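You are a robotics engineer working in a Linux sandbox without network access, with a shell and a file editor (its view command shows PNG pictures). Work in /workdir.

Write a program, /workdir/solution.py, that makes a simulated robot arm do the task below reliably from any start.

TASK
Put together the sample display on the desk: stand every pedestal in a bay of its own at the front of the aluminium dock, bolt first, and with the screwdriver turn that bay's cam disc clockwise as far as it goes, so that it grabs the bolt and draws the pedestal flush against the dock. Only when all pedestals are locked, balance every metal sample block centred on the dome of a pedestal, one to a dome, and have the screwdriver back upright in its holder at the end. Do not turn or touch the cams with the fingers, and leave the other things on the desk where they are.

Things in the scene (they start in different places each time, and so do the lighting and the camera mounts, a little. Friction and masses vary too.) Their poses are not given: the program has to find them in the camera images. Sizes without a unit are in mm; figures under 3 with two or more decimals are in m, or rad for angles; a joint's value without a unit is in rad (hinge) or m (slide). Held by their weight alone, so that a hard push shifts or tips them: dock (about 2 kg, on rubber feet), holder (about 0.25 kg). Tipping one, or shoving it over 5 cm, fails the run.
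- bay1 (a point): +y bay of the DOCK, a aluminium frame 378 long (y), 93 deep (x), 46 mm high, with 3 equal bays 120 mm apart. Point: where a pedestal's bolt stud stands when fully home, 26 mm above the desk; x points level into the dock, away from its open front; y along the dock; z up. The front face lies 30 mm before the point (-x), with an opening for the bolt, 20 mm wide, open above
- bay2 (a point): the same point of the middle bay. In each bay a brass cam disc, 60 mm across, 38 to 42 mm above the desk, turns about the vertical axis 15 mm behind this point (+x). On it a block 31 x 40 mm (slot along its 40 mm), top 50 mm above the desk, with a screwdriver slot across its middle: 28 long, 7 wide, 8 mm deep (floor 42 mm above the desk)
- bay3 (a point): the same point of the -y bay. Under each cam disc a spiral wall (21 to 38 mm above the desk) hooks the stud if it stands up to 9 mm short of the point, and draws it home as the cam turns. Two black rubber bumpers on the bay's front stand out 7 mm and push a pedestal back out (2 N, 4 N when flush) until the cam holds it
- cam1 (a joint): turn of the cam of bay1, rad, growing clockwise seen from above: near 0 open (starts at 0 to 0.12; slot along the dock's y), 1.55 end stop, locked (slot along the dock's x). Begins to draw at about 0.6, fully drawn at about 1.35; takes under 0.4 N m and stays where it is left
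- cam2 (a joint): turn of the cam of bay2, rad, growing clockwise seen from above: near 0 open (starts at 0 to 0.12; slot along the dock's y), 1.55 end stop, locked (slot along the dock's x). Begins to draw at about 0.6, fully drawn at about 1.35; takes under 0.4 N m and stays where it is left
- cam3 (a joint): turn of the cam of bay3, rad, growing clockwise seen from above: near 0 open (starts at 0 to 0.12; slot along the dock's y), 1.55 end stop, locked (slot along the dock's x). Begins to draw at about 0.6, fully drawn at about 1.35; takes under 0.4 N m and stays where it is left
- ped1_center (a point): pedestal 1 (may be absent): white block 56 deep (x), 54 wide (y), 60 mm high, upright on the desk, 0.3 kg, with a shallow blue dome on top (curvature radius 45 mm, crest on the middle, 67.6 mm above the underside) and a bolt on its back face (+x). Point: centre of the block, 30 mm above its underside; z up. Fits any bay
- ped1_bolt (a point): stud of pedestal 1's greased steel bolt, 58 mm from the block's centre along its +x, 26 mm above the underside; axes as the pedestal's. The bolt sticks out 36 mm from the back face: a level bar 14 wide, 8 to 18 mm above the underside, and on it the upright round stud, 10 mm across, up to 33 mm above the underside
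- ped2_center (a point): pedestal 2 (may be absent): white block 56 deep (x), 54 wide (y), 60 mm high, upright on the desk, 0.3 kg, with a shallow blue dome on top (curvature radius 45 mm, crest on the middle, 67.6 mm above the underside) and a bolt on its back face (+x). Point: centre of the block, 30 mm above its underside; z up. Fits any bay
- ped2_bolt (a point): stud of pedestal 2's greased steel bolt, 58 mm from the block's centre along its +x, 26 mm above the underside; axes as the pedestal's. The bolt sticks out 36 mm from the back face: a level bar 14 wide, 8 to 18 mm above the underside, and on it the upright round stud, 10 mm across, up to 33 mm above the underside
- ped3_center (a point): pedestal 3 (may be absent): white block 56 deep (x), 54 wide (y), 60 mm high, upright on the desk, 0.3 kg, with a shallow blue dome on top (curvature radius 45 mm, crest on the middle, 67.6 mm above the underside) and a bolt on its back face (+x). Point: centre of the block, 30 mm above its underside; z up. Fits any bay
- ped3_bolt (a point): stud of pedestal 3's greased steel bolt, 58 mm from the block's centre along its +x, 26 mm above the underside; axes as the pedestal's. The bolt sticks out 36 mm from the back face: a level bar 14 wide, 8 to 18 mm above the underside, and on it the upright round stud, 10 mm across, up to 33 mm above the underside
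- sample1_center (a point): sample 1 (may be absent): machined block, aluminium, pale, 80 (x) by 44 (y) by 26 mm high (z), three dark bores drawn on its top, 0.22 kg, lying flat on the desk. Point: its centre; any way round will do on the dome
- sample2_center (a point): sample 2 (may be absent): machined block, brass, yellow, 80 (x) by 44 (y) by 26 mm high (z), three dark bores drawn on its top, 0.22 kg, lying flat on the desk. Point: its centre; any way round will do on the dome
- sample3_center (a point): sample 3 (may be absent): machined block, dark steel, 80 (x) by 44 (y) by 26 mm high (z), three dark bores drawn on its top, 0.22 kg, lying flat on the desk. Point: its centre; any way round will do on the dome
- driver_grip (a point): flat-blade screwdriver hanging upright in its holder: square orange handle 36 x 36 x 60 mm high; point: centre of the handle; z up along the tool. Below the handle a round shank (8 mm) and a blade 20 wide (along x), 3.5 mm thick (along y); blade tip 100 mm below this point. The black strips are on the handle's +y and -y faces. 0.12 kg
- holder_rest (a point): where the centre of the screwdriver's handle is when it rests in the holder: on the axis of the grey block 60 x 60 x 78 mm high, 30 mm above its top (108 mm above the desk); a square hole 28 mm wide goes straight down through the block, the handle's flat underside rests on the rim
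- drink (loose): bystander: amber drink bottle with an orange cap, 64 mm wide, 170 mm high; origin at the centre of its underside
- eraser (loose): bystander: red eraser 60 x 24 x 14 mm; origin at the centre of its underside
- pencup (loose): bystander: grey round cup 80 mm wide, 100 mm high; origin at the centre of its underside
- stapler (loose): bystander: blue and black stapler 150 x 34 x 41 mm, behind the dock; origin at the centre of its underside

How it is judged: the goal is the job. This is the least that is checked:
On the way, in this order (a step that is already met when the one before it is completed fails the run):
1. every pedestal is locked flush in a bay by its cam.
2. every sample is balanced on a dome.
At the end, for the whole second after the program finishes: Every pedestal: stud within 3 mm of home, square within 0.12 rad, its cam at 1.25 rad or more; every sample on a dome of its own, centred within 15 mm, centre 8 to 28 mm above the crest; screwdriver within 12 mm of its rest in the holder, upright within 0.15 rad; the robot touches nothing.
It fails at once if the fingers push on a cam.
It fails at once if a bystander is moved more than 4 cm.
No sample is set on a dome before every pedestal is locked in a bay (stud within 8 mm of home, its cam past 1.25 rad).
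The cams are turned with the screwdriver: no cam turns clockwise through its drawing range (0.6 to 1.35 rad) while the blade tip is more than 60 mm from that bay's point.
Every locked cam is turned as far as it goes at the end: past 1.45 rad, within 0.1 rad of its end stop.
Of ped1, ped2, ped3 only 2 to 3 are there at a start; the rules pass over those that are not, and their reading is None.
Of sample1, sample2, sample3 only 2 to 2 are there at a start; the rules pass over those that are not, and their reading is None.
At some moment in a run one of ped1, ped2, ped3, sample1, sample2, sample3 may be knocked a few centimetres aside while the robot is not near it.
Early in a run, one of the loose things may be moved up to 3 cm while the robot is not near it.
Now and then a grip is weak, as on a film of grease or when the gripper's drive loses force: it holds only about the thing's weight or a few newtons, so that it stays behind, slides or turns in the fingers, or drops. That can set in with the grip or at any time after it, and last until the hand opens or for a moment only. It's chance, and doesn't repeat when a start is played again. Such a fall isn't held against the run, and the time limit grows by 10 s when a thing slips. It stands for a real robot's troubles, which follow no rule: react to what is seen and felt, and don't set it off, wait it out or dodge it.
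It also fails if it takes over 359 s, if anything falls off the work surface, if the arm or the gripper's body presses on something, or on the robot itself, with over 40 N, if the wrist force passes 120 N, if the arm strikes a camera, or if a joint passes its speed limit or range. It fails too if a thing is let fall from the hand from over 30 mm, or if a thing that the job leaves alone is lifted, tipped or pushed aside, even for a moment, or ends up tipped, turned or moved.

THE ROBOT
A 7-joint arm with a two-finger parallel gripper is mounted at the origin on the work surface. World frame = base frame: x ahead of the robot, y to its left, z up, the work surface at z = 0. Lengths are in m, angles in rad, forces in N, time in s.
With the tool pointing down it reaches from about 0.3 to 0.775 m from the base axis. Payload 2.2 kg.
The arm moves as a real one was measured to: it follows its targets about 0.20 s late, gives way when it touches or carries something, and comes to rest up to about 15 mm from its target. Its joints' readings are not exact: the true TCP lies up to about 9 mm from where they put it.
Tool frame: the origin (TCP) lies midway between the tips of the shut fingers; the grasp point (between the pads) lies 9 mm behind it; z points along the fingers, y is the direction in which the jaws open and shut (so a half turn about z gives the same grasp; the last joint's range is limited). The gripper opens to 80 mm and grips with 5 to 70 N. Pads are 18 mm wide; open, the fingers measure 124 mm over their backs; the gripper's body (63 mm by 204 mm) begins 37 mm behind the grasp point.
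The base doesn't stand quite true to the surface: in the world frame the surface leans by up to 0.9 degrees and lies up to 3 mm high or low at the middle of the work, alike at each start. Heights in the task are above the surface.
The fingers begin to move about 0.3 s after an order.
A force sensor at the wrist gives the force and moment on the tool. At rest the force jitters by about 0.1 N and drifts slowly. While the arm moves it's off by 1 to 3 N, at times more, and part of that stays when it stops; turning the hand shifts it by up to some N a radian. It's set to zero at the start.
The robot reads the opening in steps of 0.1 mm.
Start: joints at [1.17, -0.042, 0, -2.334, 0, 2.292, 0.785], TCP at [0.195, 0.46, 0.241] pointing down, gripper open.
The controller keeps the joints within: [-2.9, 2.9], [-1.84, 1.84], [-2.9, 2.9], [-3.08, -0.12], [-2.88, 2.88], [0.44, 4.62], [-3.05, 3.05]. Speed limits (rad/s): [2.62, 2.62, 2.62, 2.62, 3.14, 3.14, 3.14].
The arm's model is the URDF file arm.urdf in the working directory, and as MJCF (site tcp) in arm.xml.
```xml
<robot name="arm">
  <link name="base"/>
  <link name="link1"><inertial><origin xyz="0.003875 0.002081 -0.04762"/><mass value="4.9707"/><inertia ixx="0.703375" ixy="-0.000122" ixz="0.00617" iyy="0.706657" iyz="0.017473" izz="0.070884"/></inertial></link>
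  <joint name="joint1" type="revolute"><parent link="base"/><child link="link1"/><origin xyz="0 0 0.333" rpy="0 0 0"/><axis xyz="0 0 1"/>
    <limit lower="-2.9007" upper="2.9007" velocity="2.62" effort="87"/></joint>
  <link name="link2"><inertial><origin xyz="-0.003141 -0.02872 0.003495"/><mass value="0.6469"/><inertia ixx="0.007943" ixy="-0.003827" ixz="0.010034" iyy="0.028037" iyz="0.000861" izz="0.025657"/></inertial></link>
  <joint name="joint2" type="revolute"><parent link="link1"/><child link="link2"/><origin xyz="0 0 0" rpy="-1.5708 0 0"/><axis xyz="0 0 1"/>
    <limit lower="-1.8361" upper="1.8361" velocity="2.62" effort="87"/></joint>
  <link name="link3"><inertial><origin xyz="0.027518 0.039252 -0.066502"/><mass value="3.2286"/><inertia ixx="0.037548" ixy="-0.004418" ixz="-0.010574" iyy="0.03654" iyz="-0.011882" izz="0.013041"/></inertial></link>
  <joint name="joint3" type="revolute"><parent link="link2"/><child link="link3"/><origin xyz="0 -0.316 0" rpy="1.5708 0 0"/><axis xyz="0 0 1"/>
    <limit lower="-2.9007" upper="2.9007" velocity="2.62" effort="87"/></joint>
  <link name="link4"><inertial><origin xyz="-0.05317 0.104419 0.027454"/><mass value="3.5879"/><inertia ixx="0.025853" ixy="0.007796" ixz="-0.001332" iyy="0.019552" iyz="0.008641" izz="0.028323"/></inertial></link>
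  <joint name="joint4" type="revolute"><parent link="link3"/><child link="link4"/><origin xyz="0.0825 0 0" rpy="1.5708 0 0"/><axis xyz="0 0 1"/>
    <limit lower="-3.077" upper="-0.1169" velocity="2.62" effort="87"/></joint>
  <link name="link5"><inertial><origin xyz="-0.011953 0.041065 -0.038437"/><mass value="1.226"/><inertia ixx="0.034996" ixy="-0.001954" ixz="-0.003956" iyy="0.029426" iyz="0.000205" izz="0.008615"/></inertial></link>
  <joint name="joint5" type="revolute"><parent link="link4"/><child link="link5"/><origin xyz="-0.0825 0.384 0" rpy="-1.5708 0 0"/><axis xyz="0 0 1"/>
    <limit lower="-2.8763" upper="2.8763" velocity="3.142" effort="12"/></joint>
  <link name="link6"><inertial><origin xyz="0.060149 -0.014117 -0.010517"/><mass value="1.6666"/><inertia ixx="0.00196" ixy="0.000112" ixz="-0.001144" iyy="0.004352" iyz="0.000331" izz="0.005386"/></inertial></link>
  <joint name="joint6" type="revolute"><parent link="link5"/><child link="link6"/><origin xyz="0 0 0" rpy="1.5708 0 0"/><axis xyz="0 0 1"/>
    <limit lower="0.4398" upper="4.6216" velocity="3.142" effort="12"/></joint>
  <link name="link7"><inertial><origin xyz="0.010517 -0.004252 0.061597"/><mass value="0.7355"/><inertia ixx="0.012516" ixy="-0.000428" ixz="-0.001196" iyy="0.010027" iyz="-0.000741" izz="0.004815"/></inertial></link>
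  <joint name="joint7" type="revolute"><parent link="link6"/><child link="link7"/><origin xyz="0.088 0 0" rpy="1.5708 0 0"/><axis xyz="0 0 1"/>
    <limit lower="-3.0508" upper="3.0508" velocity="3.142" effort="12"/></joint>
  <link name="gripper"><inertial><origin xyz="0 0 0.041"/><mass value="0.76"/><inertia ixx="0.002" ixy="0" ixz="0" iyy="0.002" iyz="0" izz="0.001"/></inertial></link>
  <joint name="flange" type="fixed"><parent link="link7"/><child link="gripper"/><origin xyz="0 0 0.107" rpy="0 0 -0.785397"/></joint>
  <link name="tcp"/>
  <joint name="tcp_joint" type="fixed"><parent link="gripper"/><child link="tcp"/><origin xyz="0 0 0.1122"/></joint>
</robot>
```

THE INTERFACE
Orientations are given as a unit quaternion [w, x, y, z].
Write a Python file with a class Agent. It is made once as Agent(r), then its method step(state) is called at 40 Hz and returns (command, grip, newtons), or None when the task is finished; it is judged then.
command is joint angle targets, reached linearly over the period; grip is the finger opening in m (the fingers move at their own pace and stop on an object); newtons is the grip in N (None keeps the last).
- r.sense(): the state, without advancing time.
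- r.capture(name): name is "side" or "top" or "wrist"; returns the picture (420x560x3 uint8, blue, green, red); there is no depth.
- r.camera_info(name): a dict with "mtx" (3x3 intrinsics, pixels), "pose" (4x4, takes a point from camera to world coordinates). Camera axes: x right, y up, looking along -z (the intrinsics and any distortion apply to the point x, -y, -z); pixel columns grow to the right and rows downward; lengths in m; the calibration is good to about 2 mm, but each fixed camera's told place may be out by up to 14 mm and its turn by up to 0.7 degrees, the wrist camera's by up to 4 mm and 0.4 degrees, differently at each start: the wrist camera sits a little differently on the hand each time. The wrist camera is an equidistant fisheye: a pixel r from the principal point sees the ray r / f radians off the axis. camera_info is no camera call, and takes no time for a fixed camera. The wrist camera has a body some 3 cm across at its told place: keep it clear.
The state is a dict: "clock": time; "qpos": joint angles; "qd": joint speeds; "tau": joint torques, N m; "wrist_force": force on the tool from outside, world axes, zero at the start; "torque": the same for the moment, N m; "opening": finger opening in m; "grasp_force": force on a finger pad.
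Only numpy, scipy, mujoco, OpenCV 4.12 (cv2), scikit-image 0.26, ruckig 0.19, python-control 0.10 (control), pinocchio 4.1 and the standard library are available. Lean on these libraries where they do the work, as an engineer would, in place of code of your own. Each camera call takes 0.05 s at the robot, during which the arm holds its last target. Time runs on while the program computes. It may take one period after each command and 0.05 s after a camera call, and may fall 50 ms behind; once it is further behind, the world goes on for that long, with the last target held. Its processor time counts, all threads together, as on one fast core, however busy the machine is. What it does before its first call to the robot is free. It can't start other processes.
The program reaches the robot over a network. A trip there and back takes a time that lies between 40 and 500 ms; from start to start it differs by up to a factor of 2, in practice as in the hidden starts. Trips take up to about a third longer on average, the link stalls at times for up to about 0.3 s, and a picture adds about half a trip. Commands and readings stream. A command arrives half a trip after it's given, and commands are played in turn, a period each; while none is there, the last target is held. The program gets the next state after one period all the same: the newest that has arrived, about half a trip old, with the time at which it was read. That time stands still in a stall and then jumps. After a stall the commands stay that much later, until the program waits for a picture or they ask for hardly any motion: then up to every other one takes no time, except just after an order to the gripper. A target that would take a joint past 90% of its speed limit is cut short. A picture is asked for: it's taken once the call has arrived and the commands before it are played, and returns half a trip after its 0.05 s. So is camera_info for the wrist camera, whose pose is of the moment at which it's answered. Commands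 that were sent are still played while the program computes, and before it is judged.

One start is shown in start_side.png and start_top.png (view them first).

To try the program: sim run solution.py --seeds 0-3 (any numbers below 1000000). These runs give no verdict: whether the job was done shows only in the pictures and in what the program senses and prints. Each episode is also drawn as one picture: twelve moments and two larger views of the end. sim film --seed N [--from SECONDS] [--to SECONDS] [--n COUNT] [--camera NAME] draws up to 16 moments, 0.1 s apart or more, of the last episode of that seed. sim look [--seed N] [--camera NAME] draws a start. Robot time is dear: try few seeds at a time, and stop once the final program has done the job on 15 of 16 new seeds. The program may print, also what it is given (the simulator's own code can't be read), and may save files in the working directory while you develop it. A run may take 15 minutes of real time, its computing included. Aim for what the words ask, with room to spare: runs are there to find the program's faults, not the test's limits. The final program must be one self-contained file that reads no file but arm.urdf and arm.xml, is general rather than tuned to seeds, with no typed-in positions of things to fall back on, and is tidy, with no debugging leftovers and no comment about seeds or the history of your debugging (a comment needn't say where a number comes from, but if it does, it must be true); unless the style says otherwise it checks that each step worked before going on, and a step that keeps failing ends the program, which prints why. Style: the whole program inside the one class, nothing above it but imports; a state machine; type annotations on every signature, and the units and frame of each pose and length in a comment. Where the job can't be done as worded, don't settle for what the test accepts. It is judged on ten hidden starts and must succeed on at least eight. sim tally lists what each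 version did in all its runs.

View /workdir/start_side.png

View /workdir/start_top.png

```bash
cd /workdir; ls -la; cat arm.xml; sim --help; sim run --help; sim look --help; sim film --help; nproc; free -g
```

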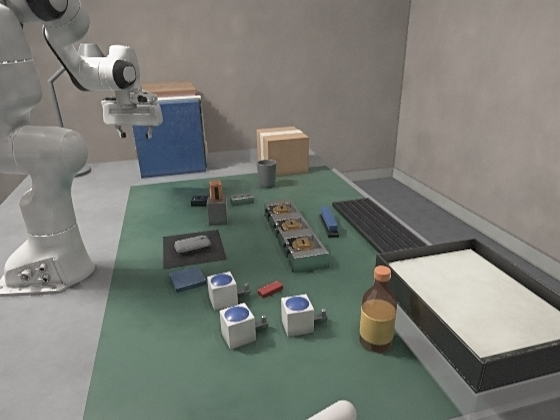

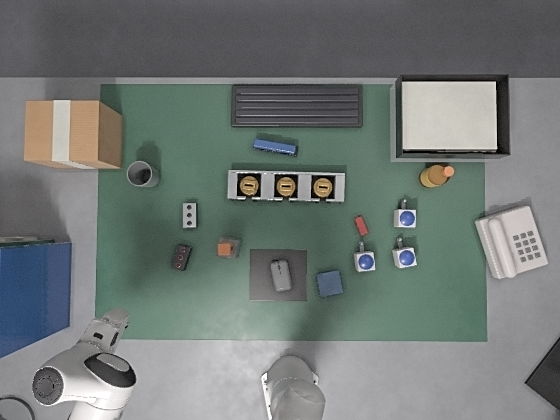

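```text
total 616
drwxr-xr-x  3 agent agent   4096 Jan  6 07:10 .
drwxr-xr-x 23 root  root    4096 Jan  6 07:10 ..
-rw-r--r--  1 agent agent   3568 Jan  1  1970 arm.urdf
-rw-r--r--  1 agent agent   2538 Jan  1  1970 arm.xml
drwxr-xr-x  2 agent agent   4096 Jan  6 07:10 pics
-rw-r--r--  1 agent agent 300085 Jan  1  1970 start_side.png
-rw-r--r--  1 agent agent 303270 Jan  1  1970 start_top.png
<mujoco model="arm">
  <compiler angle="radian" eulerseq="XYZ"/>
  <worldbody>
    <body name="link1" pos="0 0 0.333" euler="0 0 0">
      <joint name="joint1" axis="0 0 1" range="-2.9007 2.9007" armature="0.17"/>
      <inertial pos="0.003875 0.002081 -0.04762" mass="4.9707" fullinertia="0.703375 0.706657 0.070884 -0.000122 0.00617 0.017473"/>
      <body name="link2" pos="0 0 0" euler="-1.5708 0 0">
        <joint name="joint2" axis="0 0 1" range="-1.8361 1.8361" armature="0.142"/>
        <inertial pos="-0.003141 -0.02872 0.003495" mass="0.6469" fullinertia="0.007943 0.028037 0.025657 -0.003827 0.010034 0.000861"/>
        <body name="link3" pos="0 -0.316 0" euler="1.5708 0 0">
          <joint name="joint3" axis="0 0 1" range="-2.9007 2.9007" armature="0.112"/>
          <inertial pos="0.027518 0.039252 -0.066502" mass="3.2286" fullinertia="0.037548 0.03654 0.013041 -0.004418 -0.010574 -0.011882"/>
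          <body name="link4" pos="0.0825 0 0" euler="1.5708 0 0">
            <joint name="joint4" axis="0 0 1" range="-3.077 -0.1169" armature="0.115"/>
            <inertial pos="-0.05317 0.104419 0.027454" mass="3.5879" fullinertia="0.025853 0.019552 0.028323 0.007796 -0.001332 0.008641"/>
            <body name="link5" pos="-0.0825 0.384 0" euler="-1.5708 0 0">
              <joint name="joint5" axis="0 0 1" range="-2.8763 2.8763" armature="0.0456"/>
              <inertial pos="-0.011953 0.041065 -0.038437" mass="1.226" fullinertia="0.034996 0.029426 0.008615 -0.001954 -0.003956 0.000205"/>
              <body name="link6" pos="0 0 0" euler="1.5708 0 0">
                <joint name="joint6" axis="0 0 1" range="0.4398 4.6216" armature="0.0421"/>
                <inertial pos="0.060149 -0.014117 -0.010517" mass="1.6666" fullinertia="0.00196 0.004352 0.005386 0.000112 -0.001144 0.000331"/>
                <body name="link7" pos="0.088 0 0" euler="1.5708 0 0">
                  <joint name="joint7" axis="0 0 1" range="-3.0508 3.0508" armature="0.0293"/>
                  <inertial pos="0.010517 -0.004252 0.061597" mass="0.7355" fullinertia="0.012516 0.010027 0.004815 -0.000428 -0.001196 -0.000741"/>
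                  <body name="gripper" pos="0 0 0.107" euler="0 0 -0.785397">
                    <inertial pos="0 0 0.041" mass="0.76" diaginertia="0.002 0.002 0.001"/>
                    <site name="tcp" pos="0 0 0.1122"/>
                  </body>
                </body>
              </body>
            </body>
          </body>
        </body>
      </body>
    </body>
  </worldbody>
</mujoco>usage: sim [-h] {run,look,film,tally} ...

positional arguments:
  {run,look,film,tally}

options:
  -h, --help            show this help message and exit
usage: sim run [-h] [--seeds SEEDS] [--film] program

positional arguments:
  program

options:
  -h, --help     show this help message and exit
  --seeds SEEDS
  --film
usage: sim look [-h] [--seed SEED] [--camera CAMERA]

options:
  -h, --help       show this help message and exit
  --seed SEED
  --camera CAMERA
usage: sim film [-h] [--seed SEED] [--from START] [--to STOP] [--n N]
                [--camera CAMERA]

options:
  -h, --help       show this help message and exit
  --seed SEED
  --from START
  --to STOP
  --n N
  --camera CAMERA
4
               total        used        free      shared  buff/cache   available
Mem:               7           0           6           0           0           7
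Swap:              0           0           0
```

```bash
cd /workdir; for s in 0 1 2 3 4 5 6 7; do sim look --seed $s --camera top; done; sim look --seed 0 --camera wrist; sim look --seed 1; ls pics; python -V; sim tally
```

```text
picture: /workdir/pics/look_1.png
picture: /workdir/pics/look_2.png
picture: /workdir/pics/look_3.png
picture: /workdir/pics/look_4.png
picture: /workdir/pics/look_5.png
picture: /workdir/pics/look_6.png
picture: /workdir/pics/look_7.png
picture: /workdir/pics/look_8.png
picture: /workdir/pics/look_9.png
picture: /workdir/pics/look_10.png
look_1.png
look_10.png
look_2.png
look_3.png
look_4.png
look_5.png
look_6.png
look_7.png
look_8.png
look_9.png
Python 3.13.15
no runs yet
```

```bash
cd /workdir; python -c "
import cv2,numpy as np
im=[cv2.imread(f'pics/look_{i}.png') for i in range(1,11)]
print([i.shape for i in im])
cv2.imwrite('m1.png',np.vstack([np.hstack(im[0:3]),np.hstack(im[3:6]),np.hstack(im[6:9])]))
"
```

View /workdir/m1.png

View /workdir/pics/look_10.png

```text
[(420, 560, 3), (420, 560, 3), (420, 560, 3), (420, 560, 3), (420, 560, 3), (420, 560, 3), (420, 560, 3), (420, 560, 3), (420, 560, 3), (420, 560, 3)]
```

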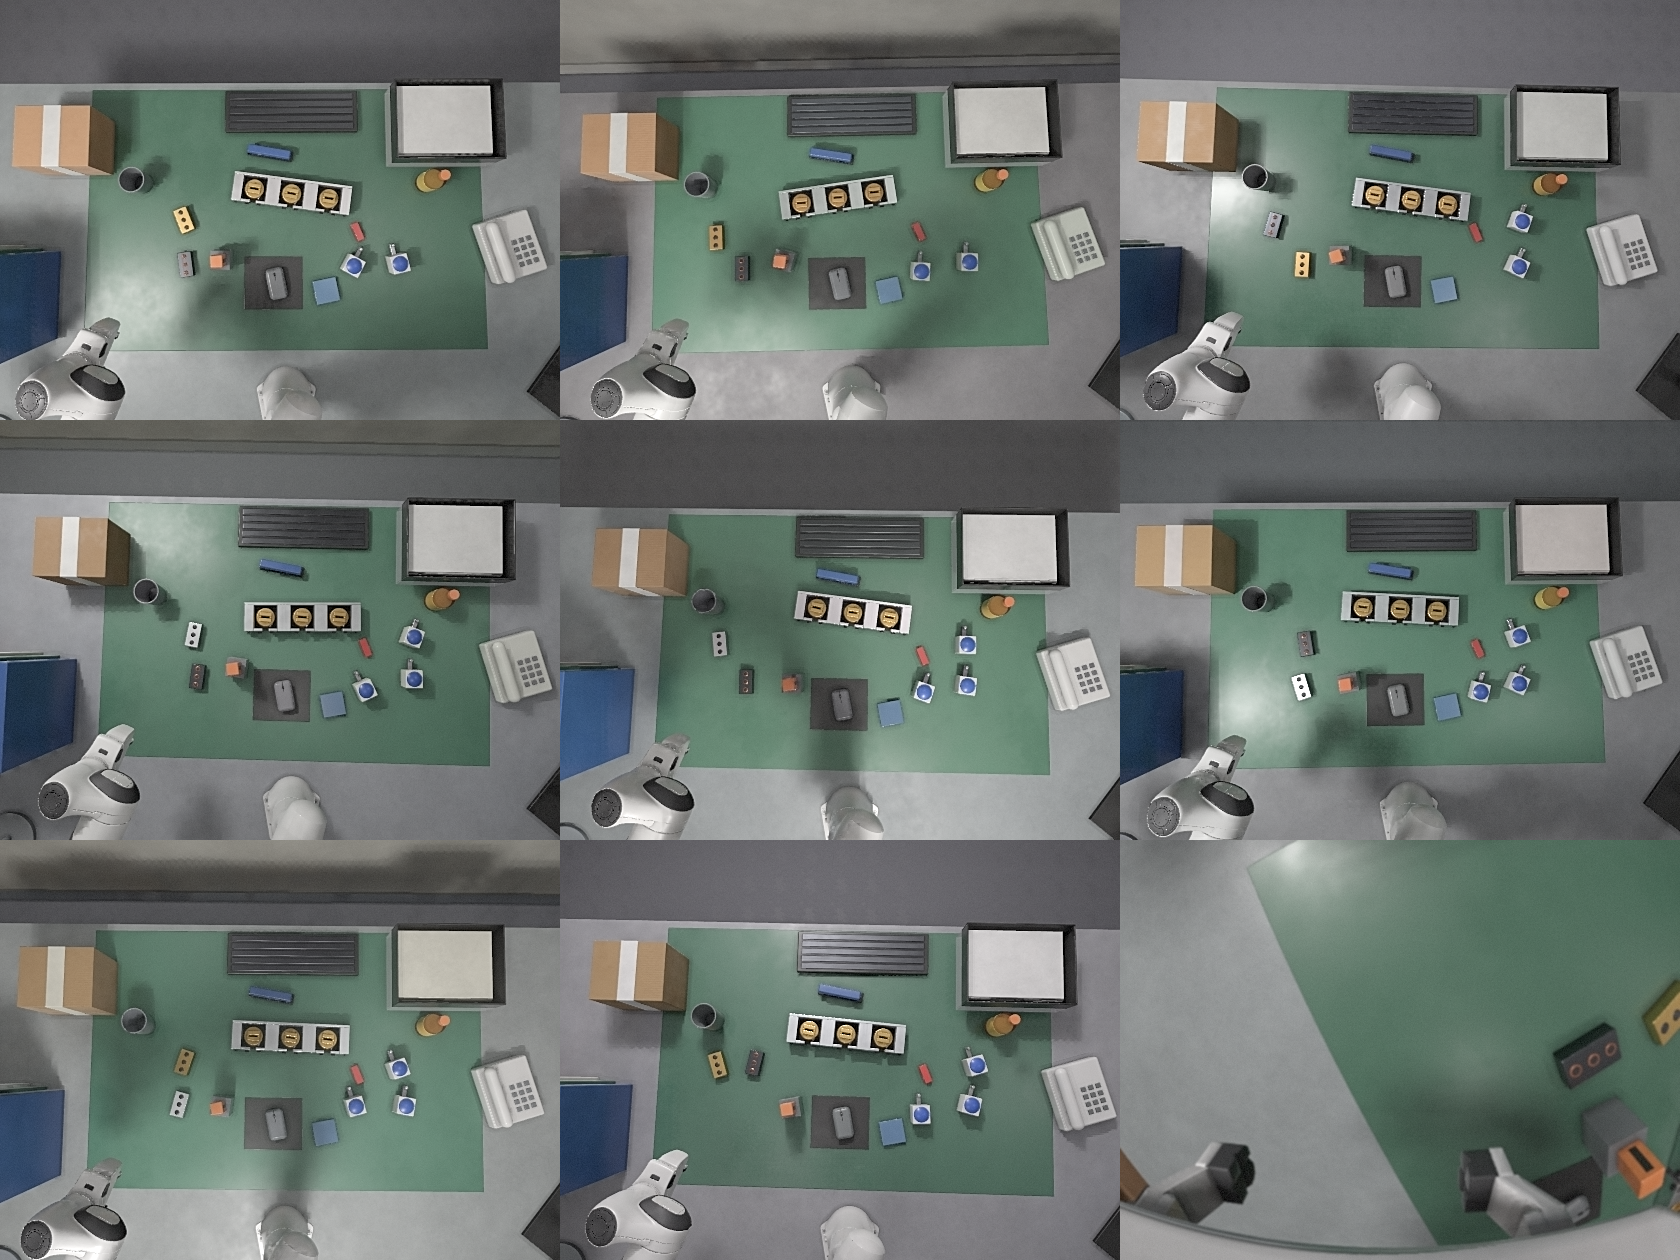

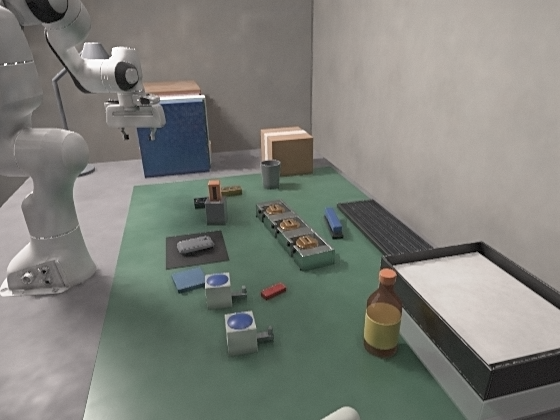

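```bash
cd /workdir; mkdir -p dev data; cat > dev/p0.py <<'E'
import numpy as np, cv2, time, mujoco
np.set_printoptions(precision=4,suppress=True,linewidth=150)
class Agent:
    def __init__(s,r):
        s.r=r; s.n=0
        m=mujoco.MjModel.from_xml_path('arm.xml'); d=mujoco.MjData(m)
        st=r.sense(); print(st)
        d.qpos[:]=st['qpos']; mujoco.mj_kinematics(m,d)
        T=np.eye(4);T[:3,:3]=d.site_xmat[0].reshape(3,3);T[:3,3]=d.site_xpos[0]
        print(T)
        for c in ('top','side','wrist'):
            i=r.camera_info(c); print(c,i, r.sense()['clock'])
        print(np.linalg.inv(T)@i['pose'])
        s.q=np.array(st['qpos'])
    def step(s,st):
        s.n+=1
        print(st['clock'],st['qpos'],st['wrist_force'],st['opening'])
        if s.n in(5,10):
            s.r.capture('wrist'); print('cap',s.r.sense()['clock'])
        if s.n>20: return None
        return s.q,0.08,20
E
sim run dev/p0.py --seeds 0
```

```text
seed 0: ran (2.41 s)
  peaks (forces smoothed over 0.04 s; joint_speed as a share of its limit): {'wrist_N': 0.03, 'joint_speed': 0.0}
  printed:
    {'clock': 0.0, 'qpos': array([ 1.1699, -0.0411,  0.0001, -2.3339, -0.    ,  2.2922,  0.7854]), 'qd': array([-0.001 , -0.0006, -0.0008,  0.    ,  0.0005,  0.0014,  0.0003]), 'tau': array([ -0.2245, -26.8422,  -0.2595,  20.7643,   0.4743,   2.2937,   0.0098]), 'wrist_force': array([0., 0., 0.]), 'torque': array([-0.0024, -0.0015, -0.0035]), 'grasp_force': 0.0, 'opening': 0.080478}
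    [[ 0.3902  0.9207 -0.0003  0.1951]
     [ 0.9207 -0.3902 -0.0006  0.4604]
     [-0.0007 -0.     -1.      0.241 ]
     [ 0.      0.      0.      1.    ]]
    top {'mtx': array([[372.344 ,   0.    , 287.3603],
           [  0.    , 372.344 , 209.6147],
           [  0.    ,   0.    ,   1.    ]]), 'pose': array([[-0.013 ,  0.9981, -0.0607,  0.5056],
           [-0.9999, -0.013 ,  0.0016, -0.0035],
           [ 0.0009,  0.0607,  0.9982,  1.2332],
           [ 0.    ,  0.    ,  0.    ,  1.    ]])} 0.0
    side {'mtx': array([[402.1774,   0.    , 275.4819],
           [  0.    , 402.1774, 214.1066],
           [  0.    ,   0.    ,   1.    ]]), 'pose': array([[ 0.974 ,  0.0962, -0.2051,  0.3373],
           [-0.2265,  0.391 , -0.8921, -1.0228],
           [-0.0056,  0.9153,  0.4027,  0.5485],
           [ 0.    ,  0.    ,  0.    ,  1.    ]])} 0.0
    wrist {'mtx': array([[325.1923,   0.    , 276.6754],
           [  0.    , 325.1923, 207.4043],
           [  0.    ,   0.    ,   1.    ]]), 'pose': array([[ 0.9211,  0.363 ,  0.1407,  0.2429],
           [-0.3894,  0.8577,  0.3359,  0.5265],
           [ 0.0012, -0.3642,  0.9313,  0.3329],
           [ 0.    ,  0.    ,  0.    ,  1.    ]])} 0.0583
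    [[ 0.0009  0.9316  0.3636  0.0794]
     [ 1.     -0.0004 -0.0015  0.0182]
     [-0.0012  0.3636 -0.9316 -0.092 ]
     [ 0.      0.      0.      1.    ]]
    0.0583 [ 1.1699 -0.0411  0.0001 -2.3339 -0.      2.2923  0.7854] [0.0657 0.0322 0.0612] 0.080478
    0.075 [ 1.1699 -0.0411  0.0001 -2.334  -0.      2.2922  0.7854] [-0.0267  0.0136 -0.1303] 0.080478
    0.1 [ 1.1699 -0.0411  0.0001 -2.3339  0.      2.2922  0.7854] [-0.035  -0.1259  0.0412] 0.080478
    0.125 [ 1.1699 -0.0411  0.0001 -2.3339  0.      2.2922  0.7853] [ 0.0532 -0.0746  0.0832] 0.080478
    0.15 [ 1.1699 -0.0411  0.0001 -2.3339 -0.      2.2922  0.7854] [-0.0225  0.1168 -0.0819] 0.080478
    cap 0.3833
    0.4083 [ 1.1699 -0.0411  0.0001 -2.3339 -0.      2.2922  0.7854] [-0.2475 -0.1165  0.0477] 0.080478
    0.4333 [ 1.1699 -0.0411  0.0001 -2.3339 -0.      2.2922  0.7854] [-0.062   0.0453 -0.031 ] 0.080478
    0.45 [ 1.1699 -0.0411  0.0001 -2.3339 -0.      2.2922  0.7854] [ 0.1397 -0.0259  0.1229] 0.080478
    0.475 [ 1.1699 -0.0411  0.0001 -2.334   0.      2.2922  0.7854] [ 0.0314 -0.1104 -0.2941] 0.080376
    0.5083 [ 1.1699 -0.0411  0.0001 -2.3339  0.      2.2922  0.7854] [-0.0253  0.0675 -0.1815] 0.080172
    cap 0.7083
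    0.7167 [ 1.1699 -0.0411  0.0001 -2.3339 -0.      2.2922  0.7854] [0.001  0.086  0.0717] 0.079968
    0.7167 [ 1.1699 -0.0411  0.0001 -2.3339 -0.      2.2922  0.7854] [0.001  0.086  0.0717] 0.079968
    0.7917 [ 1.1699 -0.0411  0.0001 -2.3339 -0.      2.2922  0.7854] [ 0.0766  0.1054 -0.0258] 0.079968
    0.8083 [ 1.1699 -0.0411  0.0001 -2.3339 -0.      2.2922  0.7854] [ 0.0668 -0.1903  0.0668] 0.079968
    0.8417 [ 1.1699 -0.0411  0.0001 -2.3339 -0.      2.2922  0.7854] [ 0.0649 -0.0333 -0.1801] 0.079968
    0.8583 [ 1.1699 -0.0411  0.0001 -2.3339  0.      2.2922  0.7854] [-0.0208 -0.2429  0.0906] 0.079968
    0.8917 [ 1.1699 -0.0411  0.0001 -2.3339 -0.      2.2922  0.7854] [ 0.1235 -0.0951  0.1402] 0.079968
    0.9083 [ 1.1699 -0.0411  0.0001 -2.3339  0.      2.2922  0.7854] [ 0.1015 -0.0651  0.0364] 0.079968
    0.9333 [ 1.1699 -0.0411  0.     -2.3339 -0.      2.2922  0.7854] [-0.0505  0.1213 -0.2714] 0.079968
    0.9667 [ 1.1699 -0.0411  0.0001 -2.3339  0.      2.2923  0.7854] [-0.0704 -0.2035  0.0643] 0.079968
    0.9917 [ 1.1699 -0.0411  0.0001 -2.3339  0.      2.2923  0.7854] [0.0311 0.0469 0.0324] 0.079968
seed 0 drawn, picture: /workdir/pics/film_1_0.png
1 run
```

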